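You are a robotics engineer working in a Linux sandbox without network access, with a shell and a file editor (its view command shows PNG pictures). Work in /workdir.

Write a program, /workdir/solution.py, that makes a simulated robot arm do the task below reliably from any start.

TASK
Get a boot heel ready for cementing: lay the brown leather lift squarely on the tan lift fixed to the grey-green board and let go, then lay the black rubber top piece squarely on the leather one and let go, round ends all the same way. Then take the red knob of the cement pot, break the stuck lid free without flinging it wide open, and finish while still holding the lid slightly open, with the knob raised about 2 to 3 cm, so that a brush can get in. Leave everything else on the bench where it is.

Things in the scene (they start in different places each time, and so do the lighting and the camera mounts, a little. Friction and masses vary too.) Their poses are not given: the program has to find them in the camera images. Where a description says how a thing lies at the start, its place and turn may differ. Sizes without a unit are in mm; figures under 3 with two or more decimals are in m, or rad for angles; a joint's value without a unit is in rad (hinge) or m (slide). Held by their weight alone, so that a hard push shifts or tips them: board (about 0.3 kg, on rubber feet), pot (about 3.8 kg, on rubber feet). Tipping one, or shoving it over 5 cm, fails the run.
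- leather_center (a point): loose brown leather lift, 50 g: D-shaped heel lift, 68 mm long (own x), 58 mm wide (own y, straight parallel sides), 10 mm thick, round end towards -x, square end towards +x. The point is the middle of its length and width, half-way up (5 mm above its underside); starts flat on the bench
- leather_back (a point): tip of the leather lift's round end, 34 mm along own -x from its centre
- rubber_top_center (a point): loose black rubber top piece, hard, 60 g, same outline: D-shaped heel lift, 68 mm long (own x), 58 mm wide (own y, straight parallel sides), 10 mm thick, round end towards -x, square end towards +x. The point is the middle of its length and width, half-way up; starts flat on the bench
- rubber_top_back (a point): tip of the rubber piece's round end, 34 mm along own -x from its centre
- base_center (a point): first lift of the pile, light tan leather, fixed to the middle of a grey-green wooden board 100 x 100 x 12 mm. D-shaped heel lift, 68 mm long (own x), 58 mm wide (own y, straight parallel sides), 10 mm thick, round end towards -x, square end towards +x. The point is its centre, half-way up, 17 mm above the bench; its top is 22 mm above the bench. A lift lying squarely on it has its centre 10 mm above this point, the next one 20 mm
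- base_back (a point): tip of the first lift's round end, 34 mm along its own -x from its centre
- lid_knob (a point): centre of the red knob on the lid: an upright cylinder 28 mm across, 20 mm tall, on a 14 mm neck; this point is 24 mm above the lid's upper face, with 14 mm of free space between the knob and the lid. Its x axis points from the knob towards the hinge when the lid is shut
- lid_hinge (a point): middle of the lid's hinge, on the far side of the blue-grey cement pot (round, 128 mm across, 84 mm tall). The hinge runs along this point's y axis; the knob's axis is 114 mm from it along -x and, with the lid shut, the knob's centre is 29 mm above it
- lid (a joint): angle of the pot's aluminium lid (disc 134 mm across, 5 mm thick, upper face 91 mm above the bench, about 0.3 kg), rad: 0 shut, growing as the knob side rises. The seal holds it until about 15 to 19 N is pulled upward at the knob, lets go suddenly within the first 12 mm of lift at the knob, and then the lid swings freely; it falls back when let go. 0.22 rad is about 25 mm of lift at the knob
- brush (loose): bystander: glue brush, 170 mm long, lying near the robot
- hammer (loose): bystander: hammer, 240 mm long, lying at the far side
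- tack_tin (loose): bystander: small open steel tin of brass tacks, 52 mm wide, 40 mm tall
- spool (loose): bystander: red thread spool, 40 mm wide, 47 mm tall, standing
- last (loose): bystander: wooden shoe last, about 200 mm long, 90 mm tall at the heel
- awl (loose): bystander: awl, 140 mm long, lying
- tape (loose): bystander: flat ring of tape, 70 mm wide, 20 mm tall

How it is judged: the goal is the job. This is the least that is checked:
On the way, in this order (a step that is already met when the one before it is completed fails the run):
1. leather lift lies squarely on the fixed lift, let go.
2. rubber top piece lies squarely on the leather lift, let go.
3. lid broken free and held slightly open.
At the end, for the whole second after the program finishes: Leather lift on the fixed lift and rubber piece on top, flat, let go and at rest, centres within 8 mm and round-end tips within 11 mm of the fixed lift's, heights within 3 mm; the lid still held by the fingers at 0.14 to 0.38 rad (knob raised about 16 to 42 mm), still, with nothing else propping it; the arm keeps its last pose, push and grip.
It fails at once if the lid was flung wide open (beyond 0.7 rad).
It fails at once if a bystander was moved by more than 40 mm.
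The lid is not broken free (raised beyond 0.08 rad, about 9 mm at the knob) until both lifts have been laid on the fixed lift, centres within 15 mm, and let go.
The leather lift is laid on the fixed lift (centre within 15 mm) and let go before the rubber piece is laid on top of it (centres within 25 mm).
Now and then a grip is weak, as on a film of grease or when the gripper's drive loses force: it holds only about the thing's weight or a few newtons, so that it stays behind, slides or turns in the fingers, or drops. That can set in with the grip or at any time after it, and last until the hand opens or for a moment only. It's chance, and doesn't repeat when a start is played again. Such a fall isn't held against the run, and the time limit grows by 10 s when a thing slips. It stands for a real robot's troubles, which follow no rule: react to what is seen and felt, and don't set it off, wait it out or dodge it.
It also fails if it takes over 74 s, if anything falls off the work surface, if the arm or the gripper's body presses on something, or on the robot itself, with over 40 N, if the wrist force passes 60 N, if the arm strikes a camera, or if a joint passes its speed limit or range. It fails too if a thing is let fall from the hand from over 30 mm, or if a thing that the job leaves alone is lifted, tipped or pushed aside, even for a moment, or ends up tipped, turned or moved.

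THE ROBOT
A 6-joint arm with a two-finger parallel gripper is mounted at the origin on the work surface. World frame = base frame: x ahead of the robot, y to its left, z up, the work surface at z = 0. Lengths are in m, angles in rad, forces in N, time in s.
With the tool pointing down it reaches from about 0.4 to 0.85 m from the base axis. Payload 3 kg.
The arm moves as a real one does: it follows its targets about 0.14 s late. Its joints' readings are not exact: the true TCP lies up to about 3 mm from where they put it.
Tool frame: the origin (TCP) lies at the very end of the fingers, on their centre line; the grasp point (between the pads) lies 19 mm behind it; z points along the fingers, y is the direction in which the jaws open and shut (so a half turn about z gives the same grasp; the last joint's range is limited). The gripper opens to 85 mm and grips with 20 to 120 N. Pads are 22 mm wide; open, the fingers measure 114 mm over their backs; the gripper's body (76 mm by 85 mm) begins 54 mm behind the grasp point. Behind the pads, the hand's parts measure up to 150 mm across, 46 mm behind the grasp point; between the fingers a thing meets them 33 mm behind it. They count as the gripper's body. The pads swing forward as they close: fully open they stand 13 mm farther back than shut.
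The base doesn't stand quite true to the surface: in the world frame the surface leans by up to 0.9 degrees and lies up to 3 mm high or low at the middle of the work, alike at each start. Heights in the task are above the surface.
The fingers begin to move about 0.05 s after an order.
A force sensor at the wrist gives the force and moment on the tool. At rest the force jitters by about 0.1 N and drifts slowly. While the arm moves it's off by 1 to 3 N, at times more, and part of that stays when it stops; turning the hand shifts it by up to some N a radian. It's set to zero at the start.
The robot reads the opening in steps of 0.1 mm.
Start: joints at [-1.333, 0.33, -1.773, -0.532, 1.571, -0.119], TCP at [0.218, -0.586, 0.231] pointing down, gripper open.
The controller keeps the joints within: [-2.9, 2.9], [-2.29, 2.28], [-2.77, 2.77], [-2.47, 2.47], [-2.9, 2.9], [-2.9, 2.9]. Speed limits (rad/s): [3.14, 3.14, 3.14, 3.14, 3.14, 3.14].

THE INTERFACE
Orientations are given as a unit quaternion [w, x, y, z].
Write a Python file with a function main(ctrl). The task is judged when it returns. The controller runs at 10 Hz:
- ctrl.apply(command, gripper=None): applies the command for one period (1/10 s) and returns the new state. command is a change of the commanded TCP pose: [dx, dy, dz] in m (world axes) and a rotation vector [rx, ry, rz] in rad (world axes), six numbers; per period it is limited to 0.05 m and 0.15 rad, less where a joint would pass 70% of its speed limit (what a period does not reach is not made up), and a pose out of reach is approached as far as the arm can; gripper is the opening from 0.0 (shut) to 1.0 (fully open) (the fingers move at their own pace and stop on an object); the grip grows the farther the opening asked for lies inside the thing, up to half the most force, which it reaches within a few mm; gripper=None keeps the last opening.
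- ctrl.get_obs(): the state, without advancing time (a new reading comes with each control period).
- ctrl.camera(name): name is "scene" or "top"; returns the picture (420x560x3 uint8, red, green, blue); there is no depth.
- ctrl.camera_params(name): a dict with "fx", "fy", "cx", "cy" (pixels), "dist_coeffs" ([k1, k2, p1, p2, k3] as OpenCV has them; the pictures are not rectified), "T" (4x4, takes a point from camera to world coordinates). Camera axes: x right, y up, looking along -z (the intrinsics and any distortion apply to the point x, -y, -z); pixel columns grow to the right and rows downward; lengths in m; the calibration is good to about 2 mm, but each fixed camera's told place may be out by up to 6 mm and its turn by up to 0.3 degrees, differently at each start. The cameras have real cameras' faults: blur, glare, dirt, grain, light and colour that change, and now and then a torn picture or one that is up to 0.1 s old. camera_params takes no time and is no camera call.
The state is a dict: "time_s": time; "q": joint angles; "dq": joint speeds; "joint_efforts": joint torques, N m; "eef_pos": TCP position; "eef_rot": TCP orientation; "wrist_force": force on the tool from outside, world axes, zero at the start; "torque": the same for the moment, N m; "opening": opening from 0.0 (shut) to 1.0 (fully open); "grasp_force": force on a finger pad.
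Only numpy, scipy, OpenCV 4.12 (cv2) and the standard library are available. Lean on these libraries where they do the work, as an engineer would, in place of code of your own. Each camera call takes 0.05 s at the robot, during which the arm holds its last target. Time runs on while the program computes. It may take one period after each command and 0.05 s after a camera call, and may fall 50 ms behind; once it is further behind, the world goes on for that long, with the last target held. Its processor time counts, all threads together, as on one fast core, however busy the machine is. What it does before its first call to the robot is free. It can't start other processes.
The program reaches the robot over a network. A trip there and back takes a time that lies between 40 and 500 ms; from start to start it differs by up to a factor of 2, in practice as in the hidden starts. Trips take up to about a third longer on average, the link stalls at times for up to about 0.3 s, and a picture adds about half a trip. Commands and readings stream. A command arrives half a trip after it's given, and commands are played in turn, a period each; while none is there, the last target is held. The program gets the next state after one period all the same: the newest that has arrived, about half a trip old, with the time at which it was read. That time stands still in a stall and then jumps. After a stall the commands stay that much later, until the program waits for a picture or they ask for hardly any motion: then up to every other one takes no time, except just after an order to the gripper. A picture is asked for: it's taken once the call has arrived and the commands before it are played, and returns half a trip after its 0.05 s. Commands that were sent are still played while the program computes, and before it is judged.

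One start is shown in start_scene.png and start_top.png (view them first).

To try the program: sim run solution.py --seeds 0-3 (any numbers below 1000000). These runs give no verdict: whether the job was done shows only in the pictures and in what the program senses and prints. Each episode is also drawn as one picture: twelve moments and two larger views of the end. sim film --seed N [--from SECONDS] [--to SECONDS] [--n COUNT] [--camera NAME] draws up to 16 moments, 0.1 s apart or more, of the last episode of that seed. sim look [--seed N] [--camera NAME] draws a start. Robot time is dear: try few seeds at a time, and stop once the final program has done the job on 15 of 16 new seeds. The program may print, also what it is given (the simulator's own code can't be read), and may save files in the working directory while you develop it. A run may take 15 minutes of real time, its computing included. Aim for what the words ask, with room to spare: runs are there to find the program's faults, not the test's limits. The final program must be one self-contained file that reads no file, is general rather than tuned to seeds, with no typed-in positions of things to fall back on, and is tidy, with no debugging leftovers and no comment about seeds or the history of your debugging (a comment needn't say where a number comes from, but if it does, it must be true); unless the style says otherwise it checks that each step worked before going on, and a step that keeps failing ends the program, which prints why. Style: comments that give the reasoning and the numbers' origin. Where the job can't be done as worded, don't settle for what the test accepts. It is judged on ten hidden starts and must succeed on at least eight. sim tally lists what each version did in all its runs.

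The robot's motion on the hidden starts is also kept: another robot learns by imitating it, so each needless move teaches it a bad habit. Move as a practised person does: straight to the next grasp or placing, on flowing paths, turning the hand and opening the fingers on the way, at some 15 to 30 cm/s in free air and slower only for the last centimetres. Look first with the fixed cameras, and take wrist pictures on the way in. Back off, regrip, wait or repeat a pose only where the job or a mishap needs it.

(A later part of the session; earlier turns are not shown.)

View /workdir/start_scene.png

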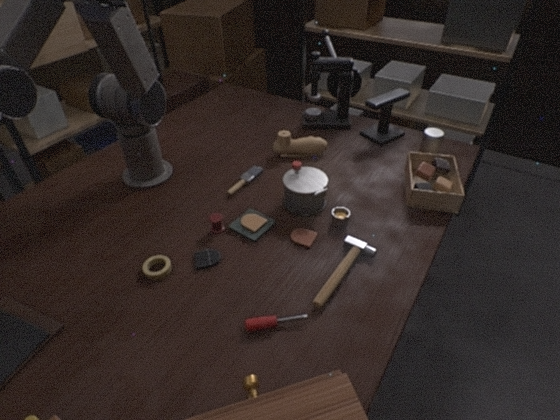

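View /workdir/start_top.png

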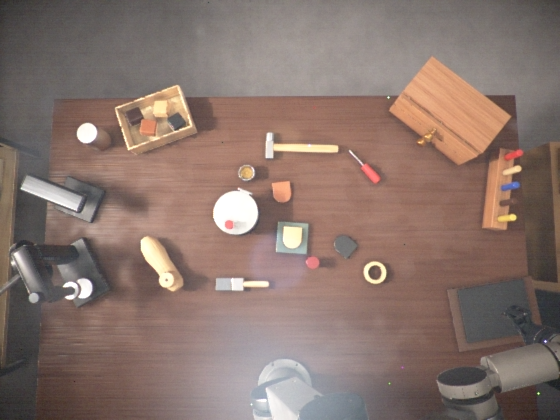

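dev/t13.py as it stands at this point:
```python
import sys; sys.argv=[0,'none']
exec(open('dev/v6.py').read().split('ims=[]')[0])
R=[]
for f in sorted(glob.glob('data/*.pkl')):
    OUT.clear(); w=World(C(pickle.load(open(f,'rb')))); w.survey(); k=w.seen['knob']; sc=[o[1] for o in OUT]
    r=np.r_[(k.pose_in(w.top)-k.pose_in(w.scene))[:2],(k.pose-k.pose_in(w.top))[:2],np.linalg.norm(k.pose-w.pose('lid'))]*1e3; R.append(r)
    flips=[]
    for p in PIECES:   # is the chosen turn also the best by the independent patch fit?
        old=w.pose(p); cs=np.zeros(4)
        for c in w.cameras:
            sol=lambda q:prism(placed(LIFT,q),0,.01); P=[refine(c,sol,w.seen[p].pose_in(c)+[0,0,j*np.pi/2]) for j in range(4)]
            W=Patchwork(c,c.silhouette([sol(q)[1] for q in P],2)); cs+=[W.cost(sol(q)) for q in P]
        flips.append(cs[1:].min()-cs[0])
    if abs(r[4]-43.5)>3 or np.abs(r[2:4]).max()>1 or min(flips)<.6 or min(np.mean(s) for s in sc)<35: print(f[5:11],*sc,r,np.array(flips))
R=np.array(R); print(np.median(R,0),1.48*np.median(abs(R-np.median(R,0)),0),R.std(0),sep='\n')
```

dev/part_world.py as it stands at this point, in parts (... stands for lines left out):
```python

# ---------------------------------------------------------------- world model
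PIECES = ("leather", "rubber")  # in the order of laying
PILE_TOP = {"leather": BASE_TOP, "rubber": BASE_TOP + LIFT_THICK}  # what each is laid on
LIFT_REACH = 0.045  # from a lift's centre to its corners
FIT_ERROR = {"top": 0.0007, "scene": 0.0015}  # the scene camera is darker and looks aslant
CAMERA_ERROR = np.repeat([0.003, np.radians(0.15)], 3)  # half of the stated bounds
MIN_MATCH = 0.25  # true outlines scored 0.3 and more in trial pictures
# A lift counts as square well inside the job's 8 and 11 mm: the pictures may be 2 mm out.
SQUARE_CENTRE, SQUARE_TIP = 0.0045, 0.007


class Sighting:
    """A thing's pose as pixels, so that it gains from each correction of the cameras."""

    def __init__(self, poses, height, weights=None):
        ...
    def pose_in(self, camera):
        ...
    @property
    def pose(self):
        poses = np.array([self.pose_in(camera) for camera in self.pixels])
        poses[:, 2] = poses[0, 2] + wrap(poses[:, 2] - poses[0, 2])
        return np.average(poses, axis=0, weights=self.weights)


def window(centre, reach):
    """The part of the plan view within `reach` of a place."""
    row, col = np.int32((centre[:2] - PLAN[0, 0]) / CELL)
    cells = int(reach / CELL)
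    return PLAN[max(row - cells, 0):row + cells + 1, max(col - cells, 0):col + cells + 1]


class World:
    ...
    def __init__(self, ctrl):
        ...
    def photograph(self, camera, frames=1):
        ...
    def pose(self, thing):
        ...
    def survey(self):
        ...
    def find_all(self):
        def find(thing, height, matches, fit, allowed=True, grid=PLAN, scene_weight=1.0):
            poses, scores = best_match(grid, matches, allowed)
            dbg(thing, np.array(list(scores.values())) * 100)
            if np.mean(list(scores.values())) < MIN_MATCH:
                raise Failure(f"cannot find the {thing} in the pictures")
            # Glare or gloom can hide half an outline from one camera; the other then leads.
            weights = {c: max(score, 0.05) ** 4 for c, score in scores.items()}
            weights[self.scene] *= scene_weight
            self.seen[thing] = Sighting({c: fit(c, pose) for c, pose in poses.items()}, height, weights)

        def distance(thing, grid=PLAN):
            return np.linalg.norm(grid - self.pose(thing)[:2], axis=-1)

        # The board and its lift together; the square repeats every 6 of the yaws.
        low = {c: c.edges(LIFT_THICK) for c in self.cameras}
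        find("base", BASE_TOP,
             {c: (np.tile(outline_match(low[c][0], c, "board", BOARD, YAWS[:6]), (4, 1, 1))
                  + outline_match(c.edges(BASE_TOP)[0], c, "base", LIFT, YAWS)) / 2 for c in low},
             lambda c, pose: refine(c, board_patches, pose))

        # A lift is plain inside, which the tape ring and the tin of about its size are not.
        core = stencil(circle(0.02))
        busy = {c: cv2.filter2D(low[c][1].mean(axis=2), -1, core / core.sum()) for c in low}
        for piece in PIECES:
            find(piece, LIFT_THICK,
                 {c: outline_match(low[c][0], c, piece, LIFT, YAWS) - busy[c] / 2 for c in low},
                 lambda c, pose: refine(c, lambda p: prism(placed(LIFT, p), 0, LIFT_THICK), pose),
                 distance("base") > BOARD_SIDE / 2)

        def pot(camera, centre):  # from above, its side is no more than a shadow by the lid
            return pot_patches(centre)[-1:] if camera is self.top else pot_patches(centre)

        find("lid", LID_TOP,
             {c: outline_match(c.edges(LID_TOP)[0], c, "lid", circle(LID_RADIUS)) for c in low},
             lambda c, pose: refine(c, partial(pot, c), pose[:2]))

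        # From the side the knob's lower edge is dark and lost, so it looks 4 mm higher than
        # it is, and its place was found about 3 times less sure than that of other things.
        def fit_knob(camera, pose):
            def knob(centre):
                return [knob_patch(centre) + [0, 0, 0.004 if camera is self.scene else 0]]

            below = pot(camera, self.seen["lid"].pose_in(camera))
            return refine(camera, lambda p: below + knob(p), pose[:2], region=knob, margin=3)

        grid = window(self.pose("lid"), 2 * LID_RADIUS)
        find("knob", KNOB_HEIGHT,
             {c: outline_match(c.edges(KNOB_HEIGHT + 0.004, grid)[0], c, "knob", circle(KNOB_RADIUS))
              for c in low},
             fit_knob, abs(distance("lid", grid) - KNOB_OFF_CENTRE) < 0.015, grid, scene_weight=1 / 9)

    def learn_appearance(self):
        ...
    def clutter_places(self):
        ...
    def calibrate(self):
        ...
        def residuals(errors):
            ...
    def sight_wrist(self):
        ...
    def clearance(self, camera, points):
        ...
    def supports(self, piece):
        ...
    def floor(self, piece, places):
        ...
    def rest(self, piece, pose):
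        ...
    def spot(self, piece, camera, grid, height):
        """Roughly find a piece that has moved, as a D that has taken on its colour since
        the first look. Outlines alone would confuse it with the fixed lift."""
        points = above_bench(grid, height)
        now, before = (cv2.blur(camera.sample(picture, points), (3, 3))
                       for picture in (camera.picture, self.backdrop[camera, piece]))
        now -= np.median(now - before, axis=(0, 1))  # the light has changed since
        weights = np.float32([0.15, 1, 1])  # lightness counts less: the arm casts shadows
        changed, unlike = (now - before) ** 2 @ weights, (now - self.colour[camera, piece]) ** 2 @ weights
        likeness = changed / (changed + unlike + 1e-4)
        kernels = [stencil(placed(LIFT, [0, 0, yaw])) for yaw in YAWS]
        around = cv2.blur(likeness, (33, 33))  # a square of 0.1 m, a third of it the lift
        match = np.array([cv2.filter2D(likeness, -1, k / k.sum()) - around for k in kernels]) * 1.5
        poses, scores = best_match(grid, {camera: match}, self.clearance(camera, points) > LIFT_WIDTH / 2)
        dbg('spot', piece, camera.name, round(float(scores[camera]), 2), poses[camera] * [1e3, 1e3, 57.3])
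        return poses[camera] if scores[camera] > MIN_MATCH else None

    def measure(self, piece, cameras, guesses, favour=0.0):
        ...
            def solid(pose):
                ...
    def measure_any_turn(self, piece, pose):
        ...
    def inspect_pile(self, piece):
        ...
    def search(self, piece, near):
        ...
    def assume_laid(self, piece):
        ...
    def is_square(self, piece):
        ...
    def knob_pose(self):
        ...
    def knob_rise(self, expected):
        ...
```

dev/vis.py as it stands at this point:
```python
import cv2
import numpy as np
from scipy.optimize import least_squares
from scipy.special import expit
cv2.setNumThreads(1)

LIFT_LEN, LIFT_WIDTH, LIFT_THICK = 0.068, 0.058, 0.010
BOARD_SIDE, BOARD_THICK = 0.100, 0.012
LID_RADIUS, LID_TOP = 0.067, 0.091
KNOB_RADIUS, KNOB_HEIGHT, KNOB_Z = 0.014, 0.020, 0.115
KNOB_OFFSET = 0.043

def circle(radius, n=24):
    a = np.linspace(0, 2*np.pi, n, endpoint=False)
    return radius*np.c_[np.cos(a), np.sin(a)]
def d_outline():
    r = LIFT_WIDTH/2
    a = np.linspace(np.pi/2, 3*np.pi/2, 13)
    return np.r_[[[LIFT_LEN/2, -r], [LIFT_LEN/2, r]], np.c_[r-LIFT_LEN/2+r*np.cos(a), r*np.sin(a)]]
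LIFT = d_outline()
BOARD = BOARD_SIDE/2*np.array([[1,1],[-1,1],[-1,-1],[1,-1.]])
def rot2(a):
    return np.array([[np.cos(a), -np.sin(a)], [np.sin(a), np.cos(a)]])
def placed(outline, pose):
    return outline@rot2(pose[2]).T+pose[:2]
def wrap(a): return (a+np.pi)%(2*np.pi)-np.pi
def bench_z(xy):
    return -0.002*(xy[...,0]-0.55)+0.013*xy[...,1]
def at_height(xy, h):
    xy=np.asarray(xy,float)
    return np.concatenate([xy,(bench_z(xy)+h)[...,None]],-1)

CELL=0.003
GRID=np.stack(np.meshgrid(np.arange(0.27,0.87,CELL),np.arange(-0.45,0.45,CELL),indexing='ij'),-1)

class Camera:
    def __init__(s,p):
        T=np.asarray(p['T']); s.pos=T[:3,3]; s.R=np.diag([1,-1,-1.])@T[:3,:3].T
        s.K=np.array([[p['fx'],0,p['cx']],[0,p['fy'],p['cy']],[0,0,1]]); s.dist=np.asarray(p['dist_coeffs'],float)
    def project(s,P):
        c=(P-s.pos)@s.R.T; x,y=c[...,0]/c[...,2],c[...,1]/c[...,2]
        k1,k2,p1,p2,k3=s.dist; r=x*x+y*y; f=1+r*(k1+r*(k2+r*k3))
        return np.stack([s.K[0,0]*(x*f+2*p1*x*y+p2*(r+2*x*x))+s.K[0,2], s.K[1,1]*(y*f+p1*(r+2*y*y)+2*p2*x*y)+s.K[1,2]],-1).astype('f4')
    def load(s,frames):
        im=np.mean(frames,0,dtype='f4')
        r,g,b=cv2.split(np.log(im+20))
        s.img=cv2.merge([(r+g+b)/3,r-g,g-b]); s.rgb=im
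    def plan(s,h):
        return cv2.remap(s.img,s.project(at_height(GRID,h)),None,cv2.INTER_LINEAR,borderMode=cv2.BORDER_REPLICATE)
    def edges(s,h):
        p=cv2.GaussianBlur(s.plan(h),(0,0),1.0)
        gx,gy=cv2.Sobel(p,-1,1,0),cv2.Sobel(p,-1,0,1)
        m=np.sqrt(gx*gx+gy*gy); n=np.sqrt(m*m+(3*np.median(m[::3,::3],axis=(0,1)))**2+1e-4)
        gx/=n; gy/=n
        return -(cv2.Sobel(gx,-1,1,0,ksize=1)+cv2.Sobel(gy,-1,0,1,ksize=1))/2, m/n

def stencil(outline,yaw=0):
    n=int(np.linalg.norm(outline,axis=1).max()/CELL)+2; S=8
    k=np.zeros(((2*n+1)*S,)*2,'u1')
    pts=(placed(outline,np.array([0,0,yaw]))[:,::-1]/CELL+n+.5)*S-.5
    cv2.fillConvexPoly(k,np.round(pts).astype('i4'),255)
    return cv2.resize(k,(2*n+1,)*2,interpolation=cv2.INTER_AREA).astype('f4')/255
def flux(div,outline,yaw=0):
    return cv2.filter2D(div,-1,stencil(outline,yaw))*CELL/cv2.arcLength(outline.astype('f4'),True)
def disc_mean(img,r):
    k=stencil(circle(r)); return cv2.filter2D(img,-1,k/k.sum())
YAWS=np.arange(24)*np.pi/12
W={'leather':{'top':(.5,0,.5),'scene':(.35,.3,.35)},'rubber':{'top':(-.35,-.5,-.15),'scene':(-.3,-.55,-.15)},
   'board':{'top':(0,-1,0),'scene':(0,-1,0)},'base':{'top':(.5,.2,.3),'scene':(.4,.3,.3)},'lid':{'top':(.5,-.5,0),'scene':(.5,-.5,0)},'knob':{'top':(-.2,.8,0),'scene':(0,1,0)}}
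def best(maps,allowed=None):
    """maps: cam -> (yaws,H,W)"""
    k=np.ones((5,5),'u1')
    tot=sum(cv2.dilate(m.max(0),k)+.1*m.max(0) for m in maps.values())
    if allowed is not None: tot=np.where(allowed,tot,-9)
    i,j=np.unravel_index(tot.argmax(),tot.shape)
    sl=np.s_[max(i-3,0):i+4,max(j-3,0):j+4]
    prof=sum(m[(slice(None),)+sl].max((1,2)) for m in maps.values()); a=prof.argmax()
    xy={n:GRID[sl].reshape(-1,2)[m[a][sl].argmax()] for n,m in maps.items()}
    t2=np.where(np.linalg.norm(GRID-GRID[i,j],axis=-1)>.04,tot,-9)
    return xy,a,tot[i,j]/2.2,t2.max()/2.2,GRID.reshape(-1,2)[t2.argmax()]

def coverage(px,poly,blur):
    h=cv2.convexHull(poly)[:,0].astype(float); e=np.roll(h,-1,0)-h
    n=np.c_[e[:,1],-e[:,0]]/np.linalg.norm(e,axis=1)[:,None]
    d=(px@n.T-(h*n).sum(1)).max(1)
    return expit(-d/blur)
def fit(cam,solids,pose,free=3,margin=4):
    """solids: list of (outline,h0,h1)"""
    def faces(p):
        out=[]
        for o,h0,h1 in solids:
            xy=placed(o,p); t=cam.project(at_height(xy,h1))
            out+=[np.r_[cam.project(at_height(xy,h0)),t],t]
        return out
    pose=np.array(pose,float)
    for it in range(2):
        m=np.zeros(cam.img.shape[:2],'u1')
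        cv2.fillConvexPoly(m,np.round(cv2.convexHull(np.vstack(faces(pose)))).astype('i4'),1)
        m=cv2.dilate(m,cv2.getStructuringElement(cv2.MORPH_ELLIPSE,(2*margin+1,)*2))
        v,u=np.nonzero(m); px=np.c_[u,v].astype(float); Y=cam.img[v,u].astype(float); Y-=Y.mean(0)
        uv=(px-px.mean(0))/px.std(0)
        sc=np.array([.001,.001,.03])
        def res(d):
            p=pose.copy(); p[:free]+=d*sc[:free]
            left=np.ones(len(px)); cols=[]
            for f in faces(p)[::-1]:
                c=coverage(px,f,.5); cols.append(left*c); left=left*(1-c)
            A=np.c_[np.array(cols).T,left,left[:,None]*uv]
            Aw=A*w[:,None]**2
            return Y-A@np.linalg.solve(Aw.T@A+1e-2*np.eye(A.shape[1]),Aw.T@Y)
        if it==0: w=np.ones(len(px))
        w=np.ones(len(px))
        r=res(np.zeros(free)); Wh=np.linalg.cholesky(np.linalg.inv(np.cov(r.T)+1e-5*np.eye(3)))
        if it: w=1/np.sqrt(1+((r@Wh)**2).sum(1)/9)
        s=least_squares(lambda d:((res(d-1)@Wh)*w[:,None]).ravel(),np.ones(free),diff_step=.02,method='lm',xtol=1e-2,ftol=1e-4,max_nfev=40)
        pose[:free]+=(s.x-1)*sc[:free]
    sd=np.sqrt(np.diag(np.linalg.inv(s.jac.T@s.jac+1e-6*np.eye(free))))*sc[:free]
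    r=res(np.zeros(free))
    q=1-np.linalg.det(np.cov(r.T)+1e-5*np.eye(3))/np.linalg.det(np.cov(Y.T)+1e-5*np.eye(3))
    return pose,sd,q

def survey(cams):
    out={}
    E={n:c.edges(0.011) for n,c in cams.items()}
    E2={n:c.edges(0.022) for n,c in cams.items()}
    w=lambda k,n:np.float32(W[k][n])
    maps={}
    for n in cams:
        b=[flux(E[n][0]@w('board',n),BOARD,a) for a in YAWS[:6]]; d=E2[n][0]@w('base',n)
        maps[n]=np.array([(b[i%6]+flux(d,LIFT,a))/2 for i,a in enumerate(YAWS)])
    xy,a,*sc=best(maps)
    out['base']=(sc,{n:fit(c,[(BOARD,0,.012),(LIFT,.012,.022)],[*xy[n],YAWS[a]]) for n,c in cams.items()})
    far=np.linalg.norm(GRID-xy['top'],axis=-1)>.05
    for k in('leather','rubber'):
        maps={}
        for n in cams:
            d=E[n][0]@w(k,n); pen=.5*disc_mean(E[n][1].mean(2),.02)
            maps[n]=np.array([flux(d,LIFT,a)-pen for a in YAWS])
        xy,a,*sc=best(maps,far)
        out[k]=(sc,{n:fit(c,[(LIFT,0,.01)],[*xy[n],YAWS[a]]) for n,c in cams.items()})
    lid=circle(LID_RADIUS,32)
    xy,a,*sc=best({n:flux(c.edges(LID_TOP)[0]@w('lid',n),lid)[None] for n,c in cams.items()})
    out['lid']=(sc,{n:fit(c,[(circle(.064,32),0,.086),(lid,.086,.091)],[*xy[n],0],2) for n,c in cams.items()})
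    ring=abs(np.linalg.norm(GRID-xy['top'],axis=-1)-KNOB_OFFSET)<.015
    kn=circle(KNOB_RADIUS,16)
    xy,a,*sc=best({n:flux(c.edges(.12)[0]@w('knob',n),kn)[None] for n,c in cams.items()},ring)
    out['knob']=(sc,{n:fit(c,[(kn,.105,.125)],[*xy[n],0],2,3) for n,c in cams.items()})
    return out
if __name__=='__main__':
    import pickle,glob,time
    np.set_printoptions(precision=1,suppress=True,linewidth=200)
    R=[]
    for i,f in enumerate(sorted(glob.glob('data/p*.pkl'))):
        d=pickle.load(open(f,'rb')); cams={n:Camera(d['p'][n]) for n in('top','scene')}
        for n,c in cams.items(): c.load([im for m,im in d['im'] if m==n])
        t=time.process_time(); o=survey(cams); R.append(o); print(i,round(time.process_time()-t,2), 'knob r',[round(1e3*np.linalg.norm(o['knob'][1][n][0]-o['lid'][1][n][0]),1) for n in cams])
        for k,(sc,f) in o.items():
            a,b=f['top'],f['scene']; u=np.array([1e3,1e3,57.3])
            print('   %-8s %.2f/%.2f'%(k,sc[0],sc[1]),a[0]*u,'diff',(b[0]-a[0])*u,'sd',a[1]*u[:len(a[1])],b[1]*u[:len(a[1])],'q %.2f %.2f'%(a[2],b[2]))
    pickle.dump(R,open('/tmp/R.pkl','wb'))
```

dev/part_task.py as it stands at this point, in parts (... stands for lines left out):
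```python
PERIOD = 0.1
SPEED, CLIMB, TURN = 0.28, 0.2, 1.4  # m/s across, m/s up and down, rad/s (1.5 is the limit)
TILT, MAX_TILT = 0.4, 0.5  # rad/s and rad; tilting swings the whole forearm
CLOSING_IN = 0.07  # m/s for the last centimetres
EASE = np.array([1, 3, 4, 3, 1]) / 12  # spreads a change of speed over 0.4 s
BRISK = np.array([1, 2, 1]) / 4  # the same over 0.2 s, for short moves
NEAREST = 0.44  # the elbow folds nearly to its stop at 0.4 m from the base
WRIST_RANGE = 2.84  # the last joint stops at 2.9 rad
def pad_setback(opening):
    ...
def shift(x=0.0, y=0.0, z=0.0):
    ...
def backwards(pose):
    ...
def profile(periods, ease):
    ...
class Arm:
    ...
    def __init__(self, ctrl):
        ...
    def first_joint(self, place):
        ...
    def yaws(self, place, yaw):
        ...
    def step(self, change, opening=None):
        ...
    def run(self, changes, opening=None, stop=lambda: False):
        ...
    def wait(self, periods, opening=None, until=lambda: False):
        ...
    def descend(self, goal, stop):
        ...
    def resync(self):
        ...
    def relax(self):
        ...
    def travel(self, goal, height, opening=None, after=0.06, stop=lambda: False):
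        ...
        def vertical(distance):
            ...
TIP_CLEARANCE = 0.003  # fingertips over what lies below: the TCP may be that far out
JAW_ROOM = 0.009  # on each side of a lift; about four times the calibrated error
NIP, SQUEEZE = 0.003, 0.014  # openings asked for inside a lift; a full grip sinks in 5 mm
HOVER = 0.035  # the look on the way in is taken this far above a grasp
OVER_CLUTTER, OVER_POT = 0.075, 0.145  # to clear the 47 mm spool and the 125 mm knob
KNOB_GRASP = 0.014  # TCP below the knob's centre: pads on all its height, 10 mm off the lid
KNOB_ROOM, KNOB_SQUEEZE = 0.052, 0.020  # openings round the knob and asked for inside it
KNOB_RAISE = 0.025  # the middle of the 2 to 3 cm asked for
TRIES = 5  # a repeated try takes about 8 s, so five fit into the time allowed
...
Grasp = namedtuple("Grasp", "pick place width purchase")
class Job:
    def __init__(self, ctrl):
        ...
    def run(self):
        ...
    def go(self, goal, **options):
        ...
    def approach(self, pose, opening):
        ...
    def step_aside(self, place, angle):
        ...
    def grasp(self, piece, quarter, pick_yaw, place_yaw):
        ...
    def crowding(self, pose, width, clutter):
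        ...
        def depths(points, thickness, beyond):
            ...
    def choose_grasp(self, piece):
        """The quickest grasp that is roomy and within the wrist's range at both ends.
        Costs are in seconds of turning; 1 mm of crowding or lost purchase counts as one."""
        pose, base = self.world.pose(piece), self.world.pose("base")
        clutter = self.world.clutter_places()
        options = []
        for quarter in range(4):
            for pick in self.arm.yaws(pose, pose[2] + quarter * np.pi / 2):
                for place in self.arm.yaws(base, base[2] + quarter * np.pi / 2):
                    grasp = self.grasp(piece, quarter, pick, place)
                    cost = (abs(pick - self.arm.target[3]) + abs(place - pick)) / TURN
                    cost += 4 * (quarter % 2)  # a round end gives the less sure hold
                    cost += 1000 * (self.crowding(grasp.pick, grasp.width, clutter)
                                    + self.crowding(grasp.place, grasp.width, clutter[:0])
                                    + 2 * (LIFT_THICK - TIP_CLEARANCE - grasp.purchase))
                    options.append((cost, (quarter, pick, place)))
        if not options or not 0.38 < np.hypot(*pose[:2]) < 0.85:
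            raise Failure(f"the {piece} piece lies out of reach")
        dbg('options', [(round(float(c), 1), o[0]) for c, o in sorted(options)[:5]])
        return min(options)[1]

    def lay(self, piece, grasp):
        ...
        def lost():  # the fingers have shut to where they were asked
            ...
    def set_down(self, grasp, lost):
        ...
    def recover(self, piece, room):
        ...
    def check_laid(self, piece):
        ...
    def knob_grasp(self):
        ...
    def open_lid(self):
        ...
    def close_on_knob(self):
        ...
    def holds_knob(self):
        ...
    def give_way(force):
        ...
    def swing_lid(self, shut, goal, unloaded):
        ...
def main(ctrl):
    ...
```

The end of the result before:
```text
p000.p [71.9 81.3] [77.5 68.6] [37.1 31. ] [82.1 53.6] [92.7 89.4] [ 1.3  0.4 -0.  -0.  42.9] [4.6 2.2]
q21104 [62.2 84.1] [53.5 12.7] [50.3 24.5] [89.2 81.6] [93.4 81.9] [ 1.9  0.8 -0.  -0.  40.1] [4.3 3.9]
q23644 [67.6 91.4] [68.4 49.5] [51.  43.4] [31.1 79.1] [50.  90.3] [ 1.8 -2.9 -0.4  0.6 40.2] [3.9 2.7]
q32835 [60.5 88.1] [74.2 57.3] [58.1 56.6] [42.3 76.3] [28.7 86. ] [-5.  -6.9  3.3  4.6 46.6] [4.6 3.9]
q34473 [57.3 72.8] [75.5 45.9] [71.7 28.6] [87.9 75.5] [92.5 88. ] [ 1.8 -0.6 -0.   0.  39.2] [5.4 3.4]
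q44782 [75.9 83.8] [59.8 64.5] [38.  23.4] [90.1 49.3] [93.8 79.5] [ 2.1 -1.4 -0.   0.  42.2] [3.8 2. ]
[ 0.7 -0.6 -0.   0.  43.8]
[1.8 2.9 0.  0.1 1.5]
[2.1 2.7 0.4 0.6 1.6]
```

```bash
cd /workdir; cat > dev/t14.py <<'E'
import sys; sys.argv=[0,'none']
exec(open('dev/v6.py').read().split('ims=[]')[0])
bm=best_match; M=[]
def best_match(grid,m,allowed):
    P,S=bm(grid,m,allowed); p=list(P.values())[0]; P2,S2=bm(grid,m,allowed&(np.linalg.norm(grid-p[:2],axis=-1)>.045))
    M.append((np.mean(list(S.values())),np.mean(list(S2.values())),list(P2.values())[0][:2]*1e3)); return P,S
R=[]
for f in sorted(glob.glob('data/*.pkl')):
    M.clear(); w=World(C(pickle.load(open(f,'rb')))); w.survey(); R.append([(a-b,a,b,f[5:11],p,w.pose('lid')[:2]*1e3) for a,b,p in M])
for i,k in enumerate(('base','leather','rubber','lid','knob')):
    print(k); [print('   %.2f %.2f %.2f'%r[:3],*r[3:]) for r in sorted([r[i] for r in R],key=lambda r:r[0])[:4]]
E
OMP_NUM_THREADS=1 python3 dev/t14.py
```

```text
base
   0.27 0.63 0.36 q29634 [ 402. -162.] [418.1 231. ]
   0.29 0.61 0.32 q54482 [555.  69.] [524.1 256.6]
   0.29 0.70 0.41 q21981 [ 534. -189.] [493.1 202.7]
   0.33 0.71 0.39 p017.p [ 372. -282.] [588.2 312.4]
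leather
   0.15 0.33 0.18 q21104 [459. 156.] [510.3 241.1]
   0.20 0.36 0.16 p006.p [519. 312.] [530.8 258.4]
   0.23 0.44 0.21 p021.p [ 864. -450.] [492.3 202.7]
   0.26 0.44 0.18 p018.p [552.  54.] [618.5 246.2]
rubber
   0.04 0.50 0.46 q22108 [867. 270.] [439.6 318.5]
   0.07 0.37 0.30 q54482 [312. 366.] [524.1 256.6]
   0.08 0.37 0.29 q19155 [867. 273.] [514.5 238.2]
   0.14 0.31 0.17 q44782 [552. 240.] [513.8 202.1]
lid
   0.14 0.49 0.35 p018.p [ 867. -438.] [618.5 246.2]
   0.21 0.51 0.30 q54482 [363. 477.] [524.1 256.6]
   0.21 0.59 0.38 q32835 [855. 345.] [523.5 367.9]
   0.21 0.52 0.31 p011.p [270. 378.] [475.2 166.9]
knob
   0.25 0.57 0.32 q32835 [486. 387.] [523.5 367.9]
   0.38 0.72 0.34 p011.p [510. 228.] [475.2 166.9]
   0.38 0.70 0.32 q23644 [486. 312.] [451.9 290.2]
   0.39 0.82 0.43 q56396 [480. 393.] [485.  329.2]
```

```bash
cd /workdir; python3 - <<'E'
p='/workdir/dev/part_world.py'; s=open(p).read()
s=s.replace('''        # A lift is plain inside, which the tape ring and the tin of about its size are not.
        core = stencil(circle(0.02))
        busy = {c: cv2.filter2D(low[c][1].mean(axis=2), -1, core / core.sum()) for c in low}
        for piece in PIECES:
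            find(piece, LIFT_THICK,
                 {c: outline_match(low[c][0], c, piece, LIFT, YAWS) - busy[c] / 2 for c in low},
''','''        def doubt(camera, piece):
            """A lift is plain inside, which the tape ring and the tin are not. The rubber
            is also grey, whereas a shadow keeps the redness of the bench."""
            odd = low[camera][1].mean(axis=2) / 2
            if piece == "rubber":
                red = camera.sample(camera.picture, above_bench(PLAN, LIFT_THICK))[..., 1]
                odd += 0.15 * np.clip(1 + (red - np.median(red)) / 0.1, 0, 1)
            core = stencil(circle(0.02))
            return cv2.filter2D(odd, -1, core / core.sum())

        for piece in PIECES:
            find(piece, LIFT_THICK,
                 {c: outline_match(low[c][0], c, piece, LIFT, YAWS) - doubt(c, piece) for c in low},
''')
s=s.replace("np.where(allowed","np.where(allowed").replace("poses, scores = best_match(grid, matches, allowed)","poses, scores = best_match(grid, matches, allowed & within_reach(grid))")
s=s.replace('''def window(''','''def within_reach(places):
    radius = np.linalg.norm(places[..., :2], axis=-1)
    return (0.38 < radius) & (radius < 0.85)  # stated as about 0.4 to 0.85 m


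def window(''',1)
s=s.replace("MIN_MATCH = 0.25  # true outlines scored 0.3 and more in trial pictures","MIN_MATCH = 0.2  # true outlines scored about 0.3 and more in trial pictures")
s=s.replace("if scores[camera] > MIN_MATCH else","if scores[camera] > MIN_LIKENESS else").replace("# A lift counts as square","MIN_LIKENESS = 0.3  # a lift that had moved scored 0.44 and more, an absent one 0.23 at most\n# A lift counts as square")
open(p,'w').write(s)
p='/workdir/dev/part_task.py'; s=open(p).read()
s=s.replace("not 0.38 < np.hypot(*pose[:2]) < 0.85","not within_reach(pose)")
open(p,'w').write(s)
E
OMP_NUM_THREADS=1 python3 dev/t14.py | sed -n 6,20p; cat dev/part_world.py dev/part_task.py
```

```text
leather
   0.15 0.33 0.18 q21104 [459. 156.] [510.3 241.1]
   0.20 0.36 0.16 p006.p [519. 312.] [530.8 258.4]
   0.26 0.44 0.18 p018.p [552.  54.] [618.5 246.2]
   0.26 0.39 0.13 p009.p [396. 234.] [506.8 242.7]
rubber
   0.06 0.36 0.29 q54482 [312. 366.] [524.1 256.6]
   0.09 0.37 0.28 q19155 [585.  33.] [514.5 238.2]
   0.11 0.28 0.17 q44782 [552. 240.] [513.8 202.1]
   0.16 0.38 0.22 q37699 [642.  51.] [598.7 203.7]
lid
   0.21 0.49 0.29 p018.p [459. 291.] [618.5 246.2]
   0.21 0.51 0.30 q54482 [363. 477.] [524.1 256.6]
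   0.21 0.52 0.31 p011.p [270. 378.] [475.2 166.9]
   0.23 0.59 0.36 q32835 [288. 477.] [523.5 367.9]


# ---------------------------------------------------------------- world model
PIECES = ("leather", "rubber")  # in the order of laying
PILE_TOP = {"leather": BASE_TOP, "rubber": BASE_TOP + LIFT_THICK}  # what each is laid on
LIFT_REACH = 0.045  # from a lift's centre to its corners
FIT_ERROR = {"top": 0.0007, "scene": 0.0015}  # the scene camera is darker and looks aslant
CAMERA_ERROR = np.repeat([0.003, np.radians(0.15)], 3)  # half of the stated bounds
MIN_MATCH = 0.2  # true outlines scored about 0.3 and more in trial pictures
MIN_LIKENESS = 0.3  # a lift that had moved scored 0.44 and more, an absent one 0.23 at most
# A lift counts as square well inside the job's 8 and 11 mm: the pictures may be 2 mm out.
SQUARE_CENTRE, SQUARE_TIP = 0.0045, 0.007


class Sighting:
    """A thing's pose as pixels, so that it gains from each correction of the cameras."""

    def __init__(self, poses, height, weights=None):
        self.height = height
        self.weights = [(weights or {}).get(camera, 1) / FIT_ERROR[camera.name] ** 2 for camera in poses]
        self.pixels = {camera: camera.project(above_bench(pose[:2], height))
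                       for camera, pose in poses.items()}
        self.yaws = {camera: pose[2] if len(pose) > 2 else 0.0 for camera, pose in poses.items()}

    def pose_in(self, camera):
        return np.r_[camera.locate(self.pixels[camera], self.height), self.yaws[camera]]

    @property
    def pose(self):
        poses = np.array([self.pose_in(camera) for camera in self.pixels])
        poses[:, 2] = poses[0, 2] + wrap(poses[:, 2] - poses[0, 2])
        return np.average(poses, axis=0, weights=self.weights)


def within_reach(places):
    radius = np.linalg.norm(places[..., :2], axis=-1)
    return (0.38 < radius) & (radius < 0.85)  # stated as about 0.4 to 0.85 m


def window(centre, reach):
    """The part of the plan view within `reach` of a place."""
    row, col = np.int32((centre[:2] - PLAN[0, 0]) / CELL)
    cells = int(reach / CELL)
    return PLAN[max(row - cells, 0):row + cells + 1, max(col - cells, 0):col + cells + 1]


class World:
    """What the two cameras tell about the things on the bench."""

    def __init__(self, ctrl):
        self.ctrl = ctrl
        self.cameras = [Camera(name, ctrl.camera_params(name)) for name in ("top", "scene")]
        self.top, self.scene = self.cameras
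        self.seen = {}  # thing: Sighting
        self.landmarks = []  # sightings by both cameras, which tie them to each other
        self.caps = []  # (pixel, world point) of the wrist, which tie them to the robot
        self.backdrop = {}  # (camera, piece): the picture to expect without that piece
        self.colour = {}  # (camera, piece): that piece's colour
        self.clutter = None  # where other things stand, counted from the fixed lift

    def photograph(self, camera, frames=1):
        camera.develop([self.ctrl.camera(camera.name) for _ in range(frames)])

    def pose(self, thing):
        return self.seen[thing].pose

    # ---- the first look

    def survey(self):
        """Find everything, with the arm still at the side. Retries a spoilt picture."""
        for frames in (2, 4, 4):
            for camera in self.cameras:
                self.photograph(camera, frames)
            try:
                self.find_all()
                break
            except Failure as failure:
                reason = failure
        else:
            raise reason
        self.learn_appearance()
        self.landmarks = [self.seen[thing] for thing in ("base", "lid") + PIECES]
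        self.calibrate()

    def find_all(self):
        def find(thing, height, matches, fit, allowed=True, grid=PLAN, scene_weight=1.0):
            poses, scores = best_match(grid, matches, allowed & within_reach(grid))
            dbg(thing, np.array(list(scores.values())) * 100)
            if np.mean(list(scores.values())) < MIN_MATCH:
                raise Failure(f"cannot find the {thing} in the pictures")
            # Glare or gloom can hide half an outline from one camera; the other then leads.
            weights = {c: max(score, 0.05) ** 4 for c, score in scores.items()}
            weights[self.scene] *= scene_weight
            self.seen[thing] = Sighting({c: fit(c, pose) for c, pose in poses.items()}, height, weights)

        def distance(thing, grid=PLAN):
            return np.linalg.norm(grid - self.pose(thing)[:2], axis=-1)

        # The board and its lift together; the square repeats every 6 of the yaws.
        low = {c: c.edges(LIFT_THICK) for c in self.cameras}
        find("base", BASE_TOP,
             {c: (np.tile(outline_match(low[c][0], c, "board", BOARD, YAWS[:6]), (4, 1, 1))
                  + outline_match(c.edges(BASE_TOP)[0], c, "base", LIFT, YAWS)) / 2 for c in low},
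             lambda c, pose: refine(c, board_patches, pose))

        def doubt(camera, piece):
            """A lift is plain inside, which the tape ring and the tin are not. The rubber
            is also grey, whereas a shadow keeps the redness of the bench."""
            odd = low[camera][1].mean(axis=2) / 2
            if piece == "rubber":
                red = camera.sample(camera.picture, above_bench(PLAN, LIFT_THICK))[..., 1]
                odd += 0.15 * np.clip(1 + (red - np.median(red)) / 0.1, 0, 1)
            core = stencil(circle(0.02))
            return cv2.filter2D(odd, -1, core / core.sum())

        for piece in PIECES:
            find(piece, LIFT_THICK,
                 {c: outline_match(low[c][0], c, piece, LIFT, YAWS) - doubt(c, piece) for c in low},
                 lambda c, pose: refine(c, lambda p: prism(placed(LIFT, p), 0, LIFT_THICK), pose),
                 distance("base") > BOARD_SIDE / 2)

        def pot(camera, centre):  # from above, its side is no more than a shadow by the lid
            return pot_patches(centre)[-1:] if camera is self.top else pot_patches(centre)

        find("lid", LID_TOP,
             {c: outline_match(c.edges(LID_TOP)[0], c, "lid", circle(LID_RADIUS)) for c in low},
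             lambda c, pose: refine(c, partial(pot, c), pose[:2]))

        # From the side the knob's lower edge is dark and lost, so it looks 4 mm higher than
        # it is, and its place was found about 3 times less sure than that of other things.
        def fit_knob(camera, pose):
            def knob(centre):
                return [knob_patch(centre) + [0, 0, 0.004 if camera is self.scene else 0]]

            below = pot(camera, self.seen["lid"].pose_in(camera))
            return refine(camera, lambda p: below + knob(p), pose[:2], region=knob, margin=3)

        grid = window(self.pose("lid"), 2 * LID_RADIUS)
        find("knob", KNOB_HEIGHT,
             {c: outline_match(c.edges(KNOB_HEIGHT + 0.004, grid)[0], c, "knob", circle(KNOB_RADIUS))
              for c in low},
             fit_knob, abs(distance("lid", grid) - KNOB_OFF_CENTRE) < 0.015, grid, scene_weight=1 / 9)

    def learn_appearance(self):
        """Keep the lifts' colours and the bench without them, and map the clutter."""
        for camera in self.cameras:
            empty = camera.picture.copy()
            for piece in PIECES:
                solid = prism(placed(LIFT, self.seen[piece].pose_in(camera)), 0, LIFT_THICK)
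                on, near = camera.silhouette(solid, 2), camera.silhouette(solid, 6)
                self.colour[camera, piece] = np.median(
                    camera.picture[camera.silhouette(solid[1:])], axis=0)
                empty[on] = np.median(camera.picture[near & ~on], axis=0)
            self.backdrop[camera, "leather"] = empty.copy()
            laid = prism(placed(LIFT, self.seen["base"].pose_in(camera)), BASE_TOP, PILE_TOP["rubber"])
            empty[camera.silhouette(laid)] = self.colour[camera, "leather"]
            self.backdrop[camera, "rubber"] = empty

        # Clutter is whatever is lighter than the bench round it or of another colour;
        # what is only darker is shadow. The board and the pot are known by their sizes.
        points = above_bench(PLAN, 0.03)  # between the tops of the tape and the spool
        plan = cv2.GaussianBlur(self.top.sample(self.backdrop[self.top, "leather"], points), (0, 0), 1.0)
        levels = np.uint8(np.clip(100 * (plan - np.median(plan[::4, ::4], axis=(0, 1))) + 128, 0, 255))
        odd = np.float32(levels) - cv2.medianBlur(levels, 41)
        odd /= np.median(np.abs(odd[::2, ::2]), axis=(0, 1)) + 0.6
        odd[..., 0] = np.maximum(odd[..., 0], 0)
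        board = self.top.silhouette(board_patches(self.seen["base"].pose_in(self.top)), 3)
        taken = (np.linalg.norm(odd, axis=-1) > 5.5) & (self.top.sample(np.float32(board), points) == 0)
        self.clutter = PLAN[taken] - self.seen["base"].pose_in(self.top)[:2]

    def clutter_places(self):
        return self.clutter + self.seen["base"].pose_in(self.top)[:2]

    # ---- tying the cameras to the robot

    def calibrate(self):
        """Shift and turn both cameras, no more than is likely, until they agree with
        each other on the landmarks and the top camera agrees with the robot on its wrist."""
        def residuals(errors):
            for camera, error in zip(self.cameras, errors.reshape(2, 6)):
                camera.correct(error * CAMERA_ERROR)
            gaps = [(mark.pose_in(self.top) - mark.pose_in(self.scene))[:2] / 0.002
                    for mark in self.landmarks]
            slips = [(self.top.project(point) - pixel) / 0.4 for pixel, point in self.caps]  # 1 mm
            return np.concatenate([errors] + gaps + slips)

        residuals(least_squares(residuals, np.zeros(12), loss="soft_l1", f_scale=2, xtol=0.01).x)

    def sight_wrist(self):
        """Take a top picture and use the wrist in it as a marker. The cameras' told poses
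        can put a thing 10 mm out, more than the job allows. Returns whether it was seen."""
        self.photograph(self.top)
        backdrop = self.backdrop[self.top, "leather"]
        draw = partial(wrist_patches, self.ctrl.get_obs())
        work = Patchwork(self.top, self.top.silhouette(draw(0)[2:], 6), backdrop)
        shifts = np.mgrid[-2:3, -2:3].reshape(2, -1).T * 0.004
        costs = [work.cost(draw(shift)) for shift in shifts]
        shift = refine(self.top, draw, shifts[np.argmin(costs)], lambda s: draw(s)[2:], 3, backdrop)
        dbg('cap', shift * 1e3, round(np.median(costs) - min(costs), 2))
        # A real wrist fits clearly best at one place, within the cameras' stated error.
        if np.median(costs) - min(costs) < 0.15 or np.linalg.norm(shift) > 0.013:
            return False
        self.caps.append((self.top.project(draw(shift)[-1].mean(axis=0)), draw(0)[-1].mean(axis=0)))
        self.calibrate()
        return True

    def clearance(self, camera, points):
        """By how much the sight lines to the points pass the arm. The arm is taken as a
        string of balls, sized from pictures: hand, wrist, level forearm and its joint."""
        tcp = self.ctrl.get_obs()["eef_pos"]
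        inward = np.r_[-tcp[:2], 0] / np.linalg.norm(tcp[:2])
        balls = ([(0, up, 0.07) for up in (0.05, 0.1)]
                 + [(0, up, 0.045) for up in (0.16, 0.21, 0.27)]
                 + [(back, 0.25, 0.045) for back in (0.05, 0.1, 0.15)] + [(0.25, 0.27, 0.09)])
        rays = points - camera.position
        rays /= np.linalg.norm(rays, axis=-1, keepdims=True)
        gaps = []
        for back, up, radius in balls:
            centre = tcp + back * inward + [0, 0, up] - camera.position
            gaps.append(np.linalg.norm(np.cross(rays, centre), axis=-1) - radius)
        return np.min(gaps, axis=0)

    # ---- where the lifts lie

    def supports(self, piece):
        """(outline, bottom, top) of the known things that a piece can come to lie on."""
        base = self.pose("base")
        other = self.seen["leather" if piece == "rubber" else "rubber"]
        return sorted([(placed(BOARD, base), 0, BOARD_TOP), (placed(LIFT, base), BOARD_TOP, BASE_TOP),
                       (placed(LIFT, other.pose), other.height - LIFT_THICK, other.height)],
                      key=lambda solid: solid[2])

    def floor(self, piece, places):
        """Height of those things, or of the bench, at the given places."""
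        return np.max([top * (inside(places, outline) > 0)
                       for outline, _, top in self.supports(piece)], axis=0)

    def rest(self, piece, pose):
        """(tilt, height) of the underside of a piece at this pose. It settles in the plane
        that clears all below it and leaves its centre of mass lowest."""
        points = np.vstack([LIFT * share for share in (0.93, 0.75, 0.5, 0.25)])  # 2 mm spare
        points = np.vstack([points, (points + np.roll(points, 1, axis=0)) / 2])
        # A D's centre of mass lies 3 mm from its middle, towards the square end.
        *slope, height = linprog([0.003, 0, 1], -np.c_[points, np.ones(len(points))],
                                 -self.floor(piece, placed(points, pose)), bounds=(None, None)).x
        return np.arctan(placed(slope, [0, 0, pose[2] - np.pi / 2])), height

    def spot(self, piece, camera, grid, height):
        """Roughly find a piece that has moved, as a D that has taken on its colour since
        the first look. Outlines alone would confuse it with the fixed lift."""
        points = above_bench(grid, height)
        now, before = (cv2.blur(camera.sample(picture, points), (3, 3))
                       for picture in (camera.picture, self.backdrop[camera, piece]))
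        now -= np.median(now - before, axis=(0, 1))  # the light has changed since
        weights = np.float32([0.15, 1, 1])  # lightness counts less: the arm casts shadows
        changed, unlike = (now - before) ** 2 @ weights, (now - self.colour[camera, piece]) ** 2 @ weights
        likeness = changed / (changed + unlike + 1e-4)
        kernels = [stencil(placed(LIFT, [0, 0, yaw])) for yaw in YAWS]
        around = cv2.blur(likeness, (33, 33))  # a square of 0.1 m, a third of it the lift
        match = np.array([cv2.filter2D(likeness, -1, k / k.sum()) - around for k in kernels]) * 1.5
        poses, scores = best_match(grid, {camera: match}, self.clearance(camera, points) > LIFT_WIDTH / 2)
        dbg('spot', piece, camera.name, round(float(scores[camera]), 2), poses[camera] * [1e3, 1e3, 57.3])
        return poses[camera] if scores[camera] > MIN_LIKENESS else None
< truncated lines 279-545 >
... that was let go and is still to be looked at
        while True:
            piece = next((p for p in PIECES if not self.world.is_square(p)), None)
            # The look on the way in to each grasp also checks the step before it, which
            # costs no detour. It corrects the cameras, so the grasp is then worked out anew.
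            if piece:
                choice = self.choose_grasp(piece)
                grasp = self.grasp(piece, *choice)
                self.approach(grasp.pick, grasp.width + 2 * JAW_ROOM)
            else:
                self.approach(self.knob_grasp(), KNOB_ROOM)
            if laid and not self.check_laid(laid):
                laid = None
                continue
            if not piece:
                return self.open_lid()
            tries[piece] += 1
            if tries[piece] > TRIES:
                raise Failure(f"the {piece} piece is not square on the pile after {TRIES} tries")
            laid = piece if self.lay(piece, self.grasp(piece, *choice)) else None

    # ---- getting about

    def go(self, goal, **options):
        """Travel as low as is safe: a slipping piece then has less far to fall."""
        path = np.linspace(self.arm.target[:2], goal[:2], 20)
        length = np.linalg.norm(path[-1] - path[0])
        if np.linalg.norm(path - self.world.pose("lid")[:2], axis=1).min() < LID_RADIUS + 0.07:
            height = OVER_POT  # the fingers and a piece between them reach out 60 mm
        elif length < 0.02 and abs(goal[3] - self.arm.target[3]) < 0.5:
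            height = max(self.arm.target[2], goal[2]) + 0.005  # only a small shift
        else:
            height = OVER_CLUTTER
        return self.arm.travel(goal, height, **options)

    def approach(self, pose, opening):
        """Go to just above a grasp and correct the cameras on the wrist there."""
        self.go(pose + HOVER * backwards(pose), opening=min(opening, JAW_MAX))
        if np.linalg.norm(pose[4:]) > 0.05:
            return  # the wrist is a marker only when upright
        self.arm.wait(1)  # the arm runs 0.14 s late, and the picture may be 0.1 s old
        # Until the wrist has been seen once, the cameras cannot be trusted for the job.
        for _ in range(TRIES):
            if self.world.sight_wrist() or self.world.caps:
                break
        else:
            print("The wrist was not seen clearly; going on with the cameras as they were told.")
        dbg('hover', (self.arm.position - self.arm.target[:3]) * 1e3)
        self.arm.resync()

    def step_aside(self, place, angle):
        """Swing the arm, empty, round the base and out of the cameras' view of a place.
        It goes to the right, where the bench is free and the pot is not."""
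        spot = NEAREST * heading(np.arctan2(place[1], place[0]) - angle)
        middle = self.arm.first_joint(spot)
        yaw = np.clip(self.arm.target[3], middle - WRIST_RANGE, middle + WRIST_RANGE)
        self.go(np.r_[spot, OVER_POT, yaw, 0, 0])
        self.arm.wait(1)

    # ---- the lifts

    def grasp(self, piece, quarter, pick_yaw, place_yaw):
        """The poses for taking a piece and setting it down, with the tool so many
        quarter turns from the piece's axis: even is across it, odd is end to end."""
        pose, base = self.world.pose(piece), self.world.pose("base")
        # Across, the pads sit on the straight sides (from -5 mm on), near the centre of mass.
        width, held = (LIFT_LENGTH, [0, 0]) if quarter % 2 else (LIFT_WIDTH, [0.007, 0])
        rest = self.world.rest(piece, pose)
        # The fingertips, 22 mm wide and 14 mm thick, must clear what they pass as they close.
        jaws, along = heading(np.array([quarter + 1, quarter]) * np.pi / 2)
        sweep = in_space([held + side * out * jaws + edge * along for side in (-1, 1)
                          for out in width / 2 + np.linspace(0.003, JAW_ROOM + 0.015, 5)
                          for edge in (-0.012, 0, 0.012)], 0, pose, rest)
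        below = self.world.floor(piece, sweep[:, :2]) + above_bench(pose[:2], 0)[2]
        tips = max((below - sweep[:, 2]).max(), 0) + TIP_CLEARANCE
        tcp = tips - pad_setback(width)
        tilt = rest[0] * MAX_TILT / max(np.linalg.norm(rest[0]), MAX_TILT)
        return Grasp(pick=np.r_[in_space(held, tcp, pose, rest), pick_yaw, tilt],
                     place=np.r_[above_bench(placed(held, base), PILE_TOP[piece] + tcp), place_yaw, 0, 0],
                     width=width, purchase=LIFT_THICK - tips)

    def crowding(self, pose, width, clutter):
        """How deep (m) the open hand at this pose, with 3 mm to spare, would reach into
        the pot and the clutter. At its widest it stands 33 mm beyond each pad, which the
        pot is tall enough to meet; at the height of the spool's top it is about 27 mm."""
        def depths(points, thickness, beyond):
            hand = rectangle(thickness, width + 2 * (JAW_ROOM + beyond))
            return np.maximum(inside(points, placed(hand, pose[[0, 1, 3]])) + 0.003, 0)

        pot = depths(circle(LID_RADIUS, 48) + self.world.pose("lid")[:2], 0.04, 0.033).max()
        # The mean of the deepest 8 cells, so that specks in the picture count little.
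        return pot + np.sort(depths(clutter, 0.03, 0.027))[-8:].sum() / 8

    def choose_grasp(self, piece):
        """The quickest grasp that is roomy and within the wrist's range at both ends.
        Costs are in seconds of turning; 1 mm of crowding or lost purchase counts as one."""
        pose, base = self.world.pose(piece), self.world.pose("base")
        clutter = self.world.clutter_places()
        options = []
        for quarter in range(4):
            for pick in self.arm.yaws(pose, pose[2] + quarter * np.pi / 2):
                for place in self.arm.yaws(base, base[2] + quarter * np.pi / 2):
                    grasp = self.grasp(piece, quarter, pick, place)
                    cost = (abs(pick - self.arm.target[3]) + abs(place - pick)) / TURN
                    cost += 4 * (quarter % 2)  # a round end gives the less sure hold
                    cost += 1000 * (self.crowding(grasp.pick, grasp.width, clutter)
                                    + self.crowding(grasp.place, grasp.width, clutter[:0])
                                    + 2 * (LIFT_THICK - TIP_CLEARANCE - grasp.purchase))
                    options.append((cost, (quarter, pick, place)))
        if not options or not within_reach(pose):
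            raise Failure(f"the {piece} piece lies out of reach")
        dbg('options', [(round(float(c), 1), o[0]) for c, o in sorted(options)[:5]])
        return min(options)[1]

    def lay(self, piece, grasp):
        """From above a piece: take it, carry it to the pile, set it down and let go.
        Returns False if it was lost on the way; it has then been found again."""
        arm = self.arm
        room, squeeze = min(grasp.width + 2 * JAW_ROOM, JAW_MAX), grasp.width - SQUEEZE

        def lost():  # the fingers have shut to where they were asked
            return arm.opening < squeeze + 0.002 and arm.grip < 1

        unloaded = arm.force[2]
        if not arm.descend(grasp.pick, stop=lambda: arm.force[2] > unloaded + 8):
            print(f"The fingers met something on the way down to the {piece} piece.")
            return self.recover(piece, room)
        arm.wait(1)
        # The pads swing down as they squeeze, and a full grip pressed the piece on the bench
        # with up to 40 N. So it is taken lightly, and squeezed once it is rising.
        arm.wait(2, grasp.width - NIP)  # the fingers cover the room in 0.2 s
        arm.wait(3, until=lambda: arm.grip > 5)
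        dbg('grip', piece, round(arm.opening * 1e3, 1), round(arm.grip, 1), arm.force, (arm.position - arm.target[:3]) * 1e3, self.arm.ctrl.get_obs()['time_s'])
        above = grasp.place + shift(z=0.009)
        if not (self.go(above, opening=squeeze, after=0.02, stop=lost) and self.set_down(grasp, lost)):
            print(f"The {piece} piece slipped from the fingers.")
            return self.recover(piece, room)
        arm.wait(2, room)
        self.world.assume_laid(piece)
        return True

    def set_down(self, grasp, lost):
        """Lower the piece until the pile is felt. Contact was measured at 10 to 25 N a mm
        and is felt 0.3 s late, so the last 3 mm are taken at 5 mm/s. A piece that has slid
        in the fingers touches sooner; 1 mm past its place it is let go in any case."""
        arm = self.arm
        forces = [arm.force[2]]
        while (gap := arm.target[2] - grasp.place[2]) > -0.001:
            arm.step(shift(z=-0.0013 if gap > 0.0035 else -0.0005))
            if lost():
                return False
            if arm.force[2] > np.median(forces) + 3:  # above the reading's drift in motion
                break
            forces.append(arm.force[2])
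        dbg('set down', round(gap * 1e3, 1), np.array(forces), arm.force, (arm.position - arm.target[:3]) * 1e3, self.arm.ctrl.get_obs()['time_s'])
        return True

    def recover(self, piece, room):
        """Open the hand, get it out of the way and find where the piece lies now."""
        place = self.arm.position[:2]
        self.arm.wait(2, room)
        for angle in (0.5, 1.0):
            self.step_aside(place, angle)
            if self.world.search(piece, place):
                break
        else:
            raise Failure(f"cannot find the {piece} piece again")
        # Falling rubber may have knocked the leather; that shows unless it lies on top.
        apart = np.linalg.norm((self.world.pose(piece) - self.world.pose("base"))[:2])
        if piece == "rubber" and apart > LIFT_LENGTH:
            self.world.inspect_pile("leather")
        return False

    def check_laid(self, piece):
        """Whether the piece is seen to lie square. If not, its true pose is now known."""
        if not self.world.inspect_pile(piece):
            base = self.world.pose("base")
            self.step_aside(base, 0.5)
            if not self.world.search(piece, base):
                raise Failure(f"cannot see the {piece} piece that was laid")
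            return False
        if not self.world.is_square(piece):
            print(f"The {piece} piece is not square; laying it again.")
        return self.world.is_square(piece)

    # ---- the lid

    def knob_grasp(self):
        """Jaws along the hinge, so that the knob can pivot between the pads as it rises."""
        knob = self.world.knob_pose()
        yaws = self.arm.yaws(knob, knob[2]) + self.arm.yaws(knob, knob[2] + np.pi)
        return np.r_[above_bench(knob[:2], KNOB_HEIGHT - KNOB_GRASP),
                     min(yaws, key=lambda yaw: abs(yaw - self.arm.target[3])), 0, 0]

    def open_lid(self):
        """From above the knob: take it, break the seal, and stay holding the lid ajar."""
        arm = self.arm
        for _ in range(TRIES):
            limit = arm.force[2] + 10
            if not arm.descend(self.knob_grasp(), stop=lambda: arm.force[2] > limit):
                raise Failure("the fingers met something on the way down to the knob")
            unloaded = self.close_on_knob()
            shut = arm.position[2]
            self.swing_lid(shut, shut + KNOB_RAISE, unloaded)
            arm.relax()
            # A slipping knob can't be felt, as the free lid weighs less than the force
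            # reading drifts; so the lid's angle is checked in a picture.
            raised = self.world.knob_rise(arm.position[2] - shut) if self.holds_knob() else 0
            dbg('raised', raised * 1e3, (arm.position[2] - shut) * 1e3, arm.opening * 1e3, arm.force - unloaded, self.arm.ctrl.get_obs()['time_s'])
            if abs(raised - KNOB_RAISE) < 0.007 and self.holds_knob():
                return
            print("The knob slipped in the fingers; taking it again.")
            slid_to = arm.position[2] - raised
            self.swing_lid(slid_to, slid_to, unloaded)  # let the lid down, not fall
            arm.wait(2, KNOB_ROOM)
        raise Failure(f"the lid could not be held open in {TRIES} tries")

    def close_on_knob(self):
        """Close at 3 cm/s. The pot will not give way, so if one pad touches early, the hand
        moves over by half the gap that is left. Returns the force reading with no load."""
        arm = self.arm
        jaws = heading(arm.target[3] + np.pi / 2)
        unloaded, centred = arm.force, False
        for opening in np.arange(KNOB_ROOM, 2 * KNOB_RADIUS - 0.001, -0.003)[1:]:
            arm.wait(1, opening)
            dbg('close', round(arm.opening * 1e3, 1), round(arm.grip, 1), arm.force - unloaded)
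            off = arm.opening / 2 - KNOB_RADIUS
            if arm.grip < 0.5:
                unloaded = arm.force
            elif not centred and off > 0.002:
                side = np.sign((arm.force - unloaded)[:2] @ jaws)
                centred = arm.run(np.outer(BRISK, shift(*side * off * jaws)))
        arm.wait(1, KNOB_SQUEEZE)
        return unloaded

    def holds_knob(self):
        return self.arm.opening > KNOB_SQUEEZE + 0.002

    @staticmethod
    def give_way(force):
        """A small level step along the force, beyond the 3 N that the reading may be off."""
        excess = force[:2] - np.clip(force[:2], -3, 3)
        return shift(*np.clip(4e-5 * excess, -0.0005, 0.0005))

    def swing_lid(self, shut, goal, unloaded):
        """Move the held knob along its arc about the hinge until the TCP is at height
        `goal`; at `shut` the lid is shut. The stiff arm meters out the motion, so the lid
        can't fly when the seal lets go. In contact the joints stick and stay up to 5 mm
        behind their target, so it is the measured height that is steered."""
        arm = self.arm
        to_hinge = heading(self.world.knob_pose()[2])
        ups = []
        for _ in range(50):
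            left, force = goal - arm.position[2], arm.force - unloaded
            under_way = sum(ups[-3:])  # orders of the last 0.3 s do not show in the reading yet
            if max(abs(left), abs(under_way)) < 0.0015 or not self.holds_knob():
                return
            if left < 0 and force[2] > 12:  # on the way down: the lid is shut
                return
            if force[2] < -35:  # the seal needs 19 N at most; 37 N would lift the pot
                raise Failure("the lid does not come free")
            ups.append(np.clip(0.4 * (left - under_way), -0.002, 0.002))
            over_hinge = HINGE_DOWN + arm.position[2] - shut
            slope = over_hinge / np.sqrt(HINGE_BACK ** 2 + HINGE_DOWN ** 2 - over_hinge ** 2)
            arm.step(ups[-1] * shift(*slope * to_hinge, 1) + self.give_way(force))
            dbg('swing', round(left * 1e3, 1), round(arm.opening * 1e3, 1), round(arm.grip, 1), force)


def main(ctrl):
    try:
        Job(ctrl).run()
        print("Done: both lifts lie on the pile and the lid is held ajar.")
    except Failure as failure:
        print(f"Stopped: {failure}.")
```

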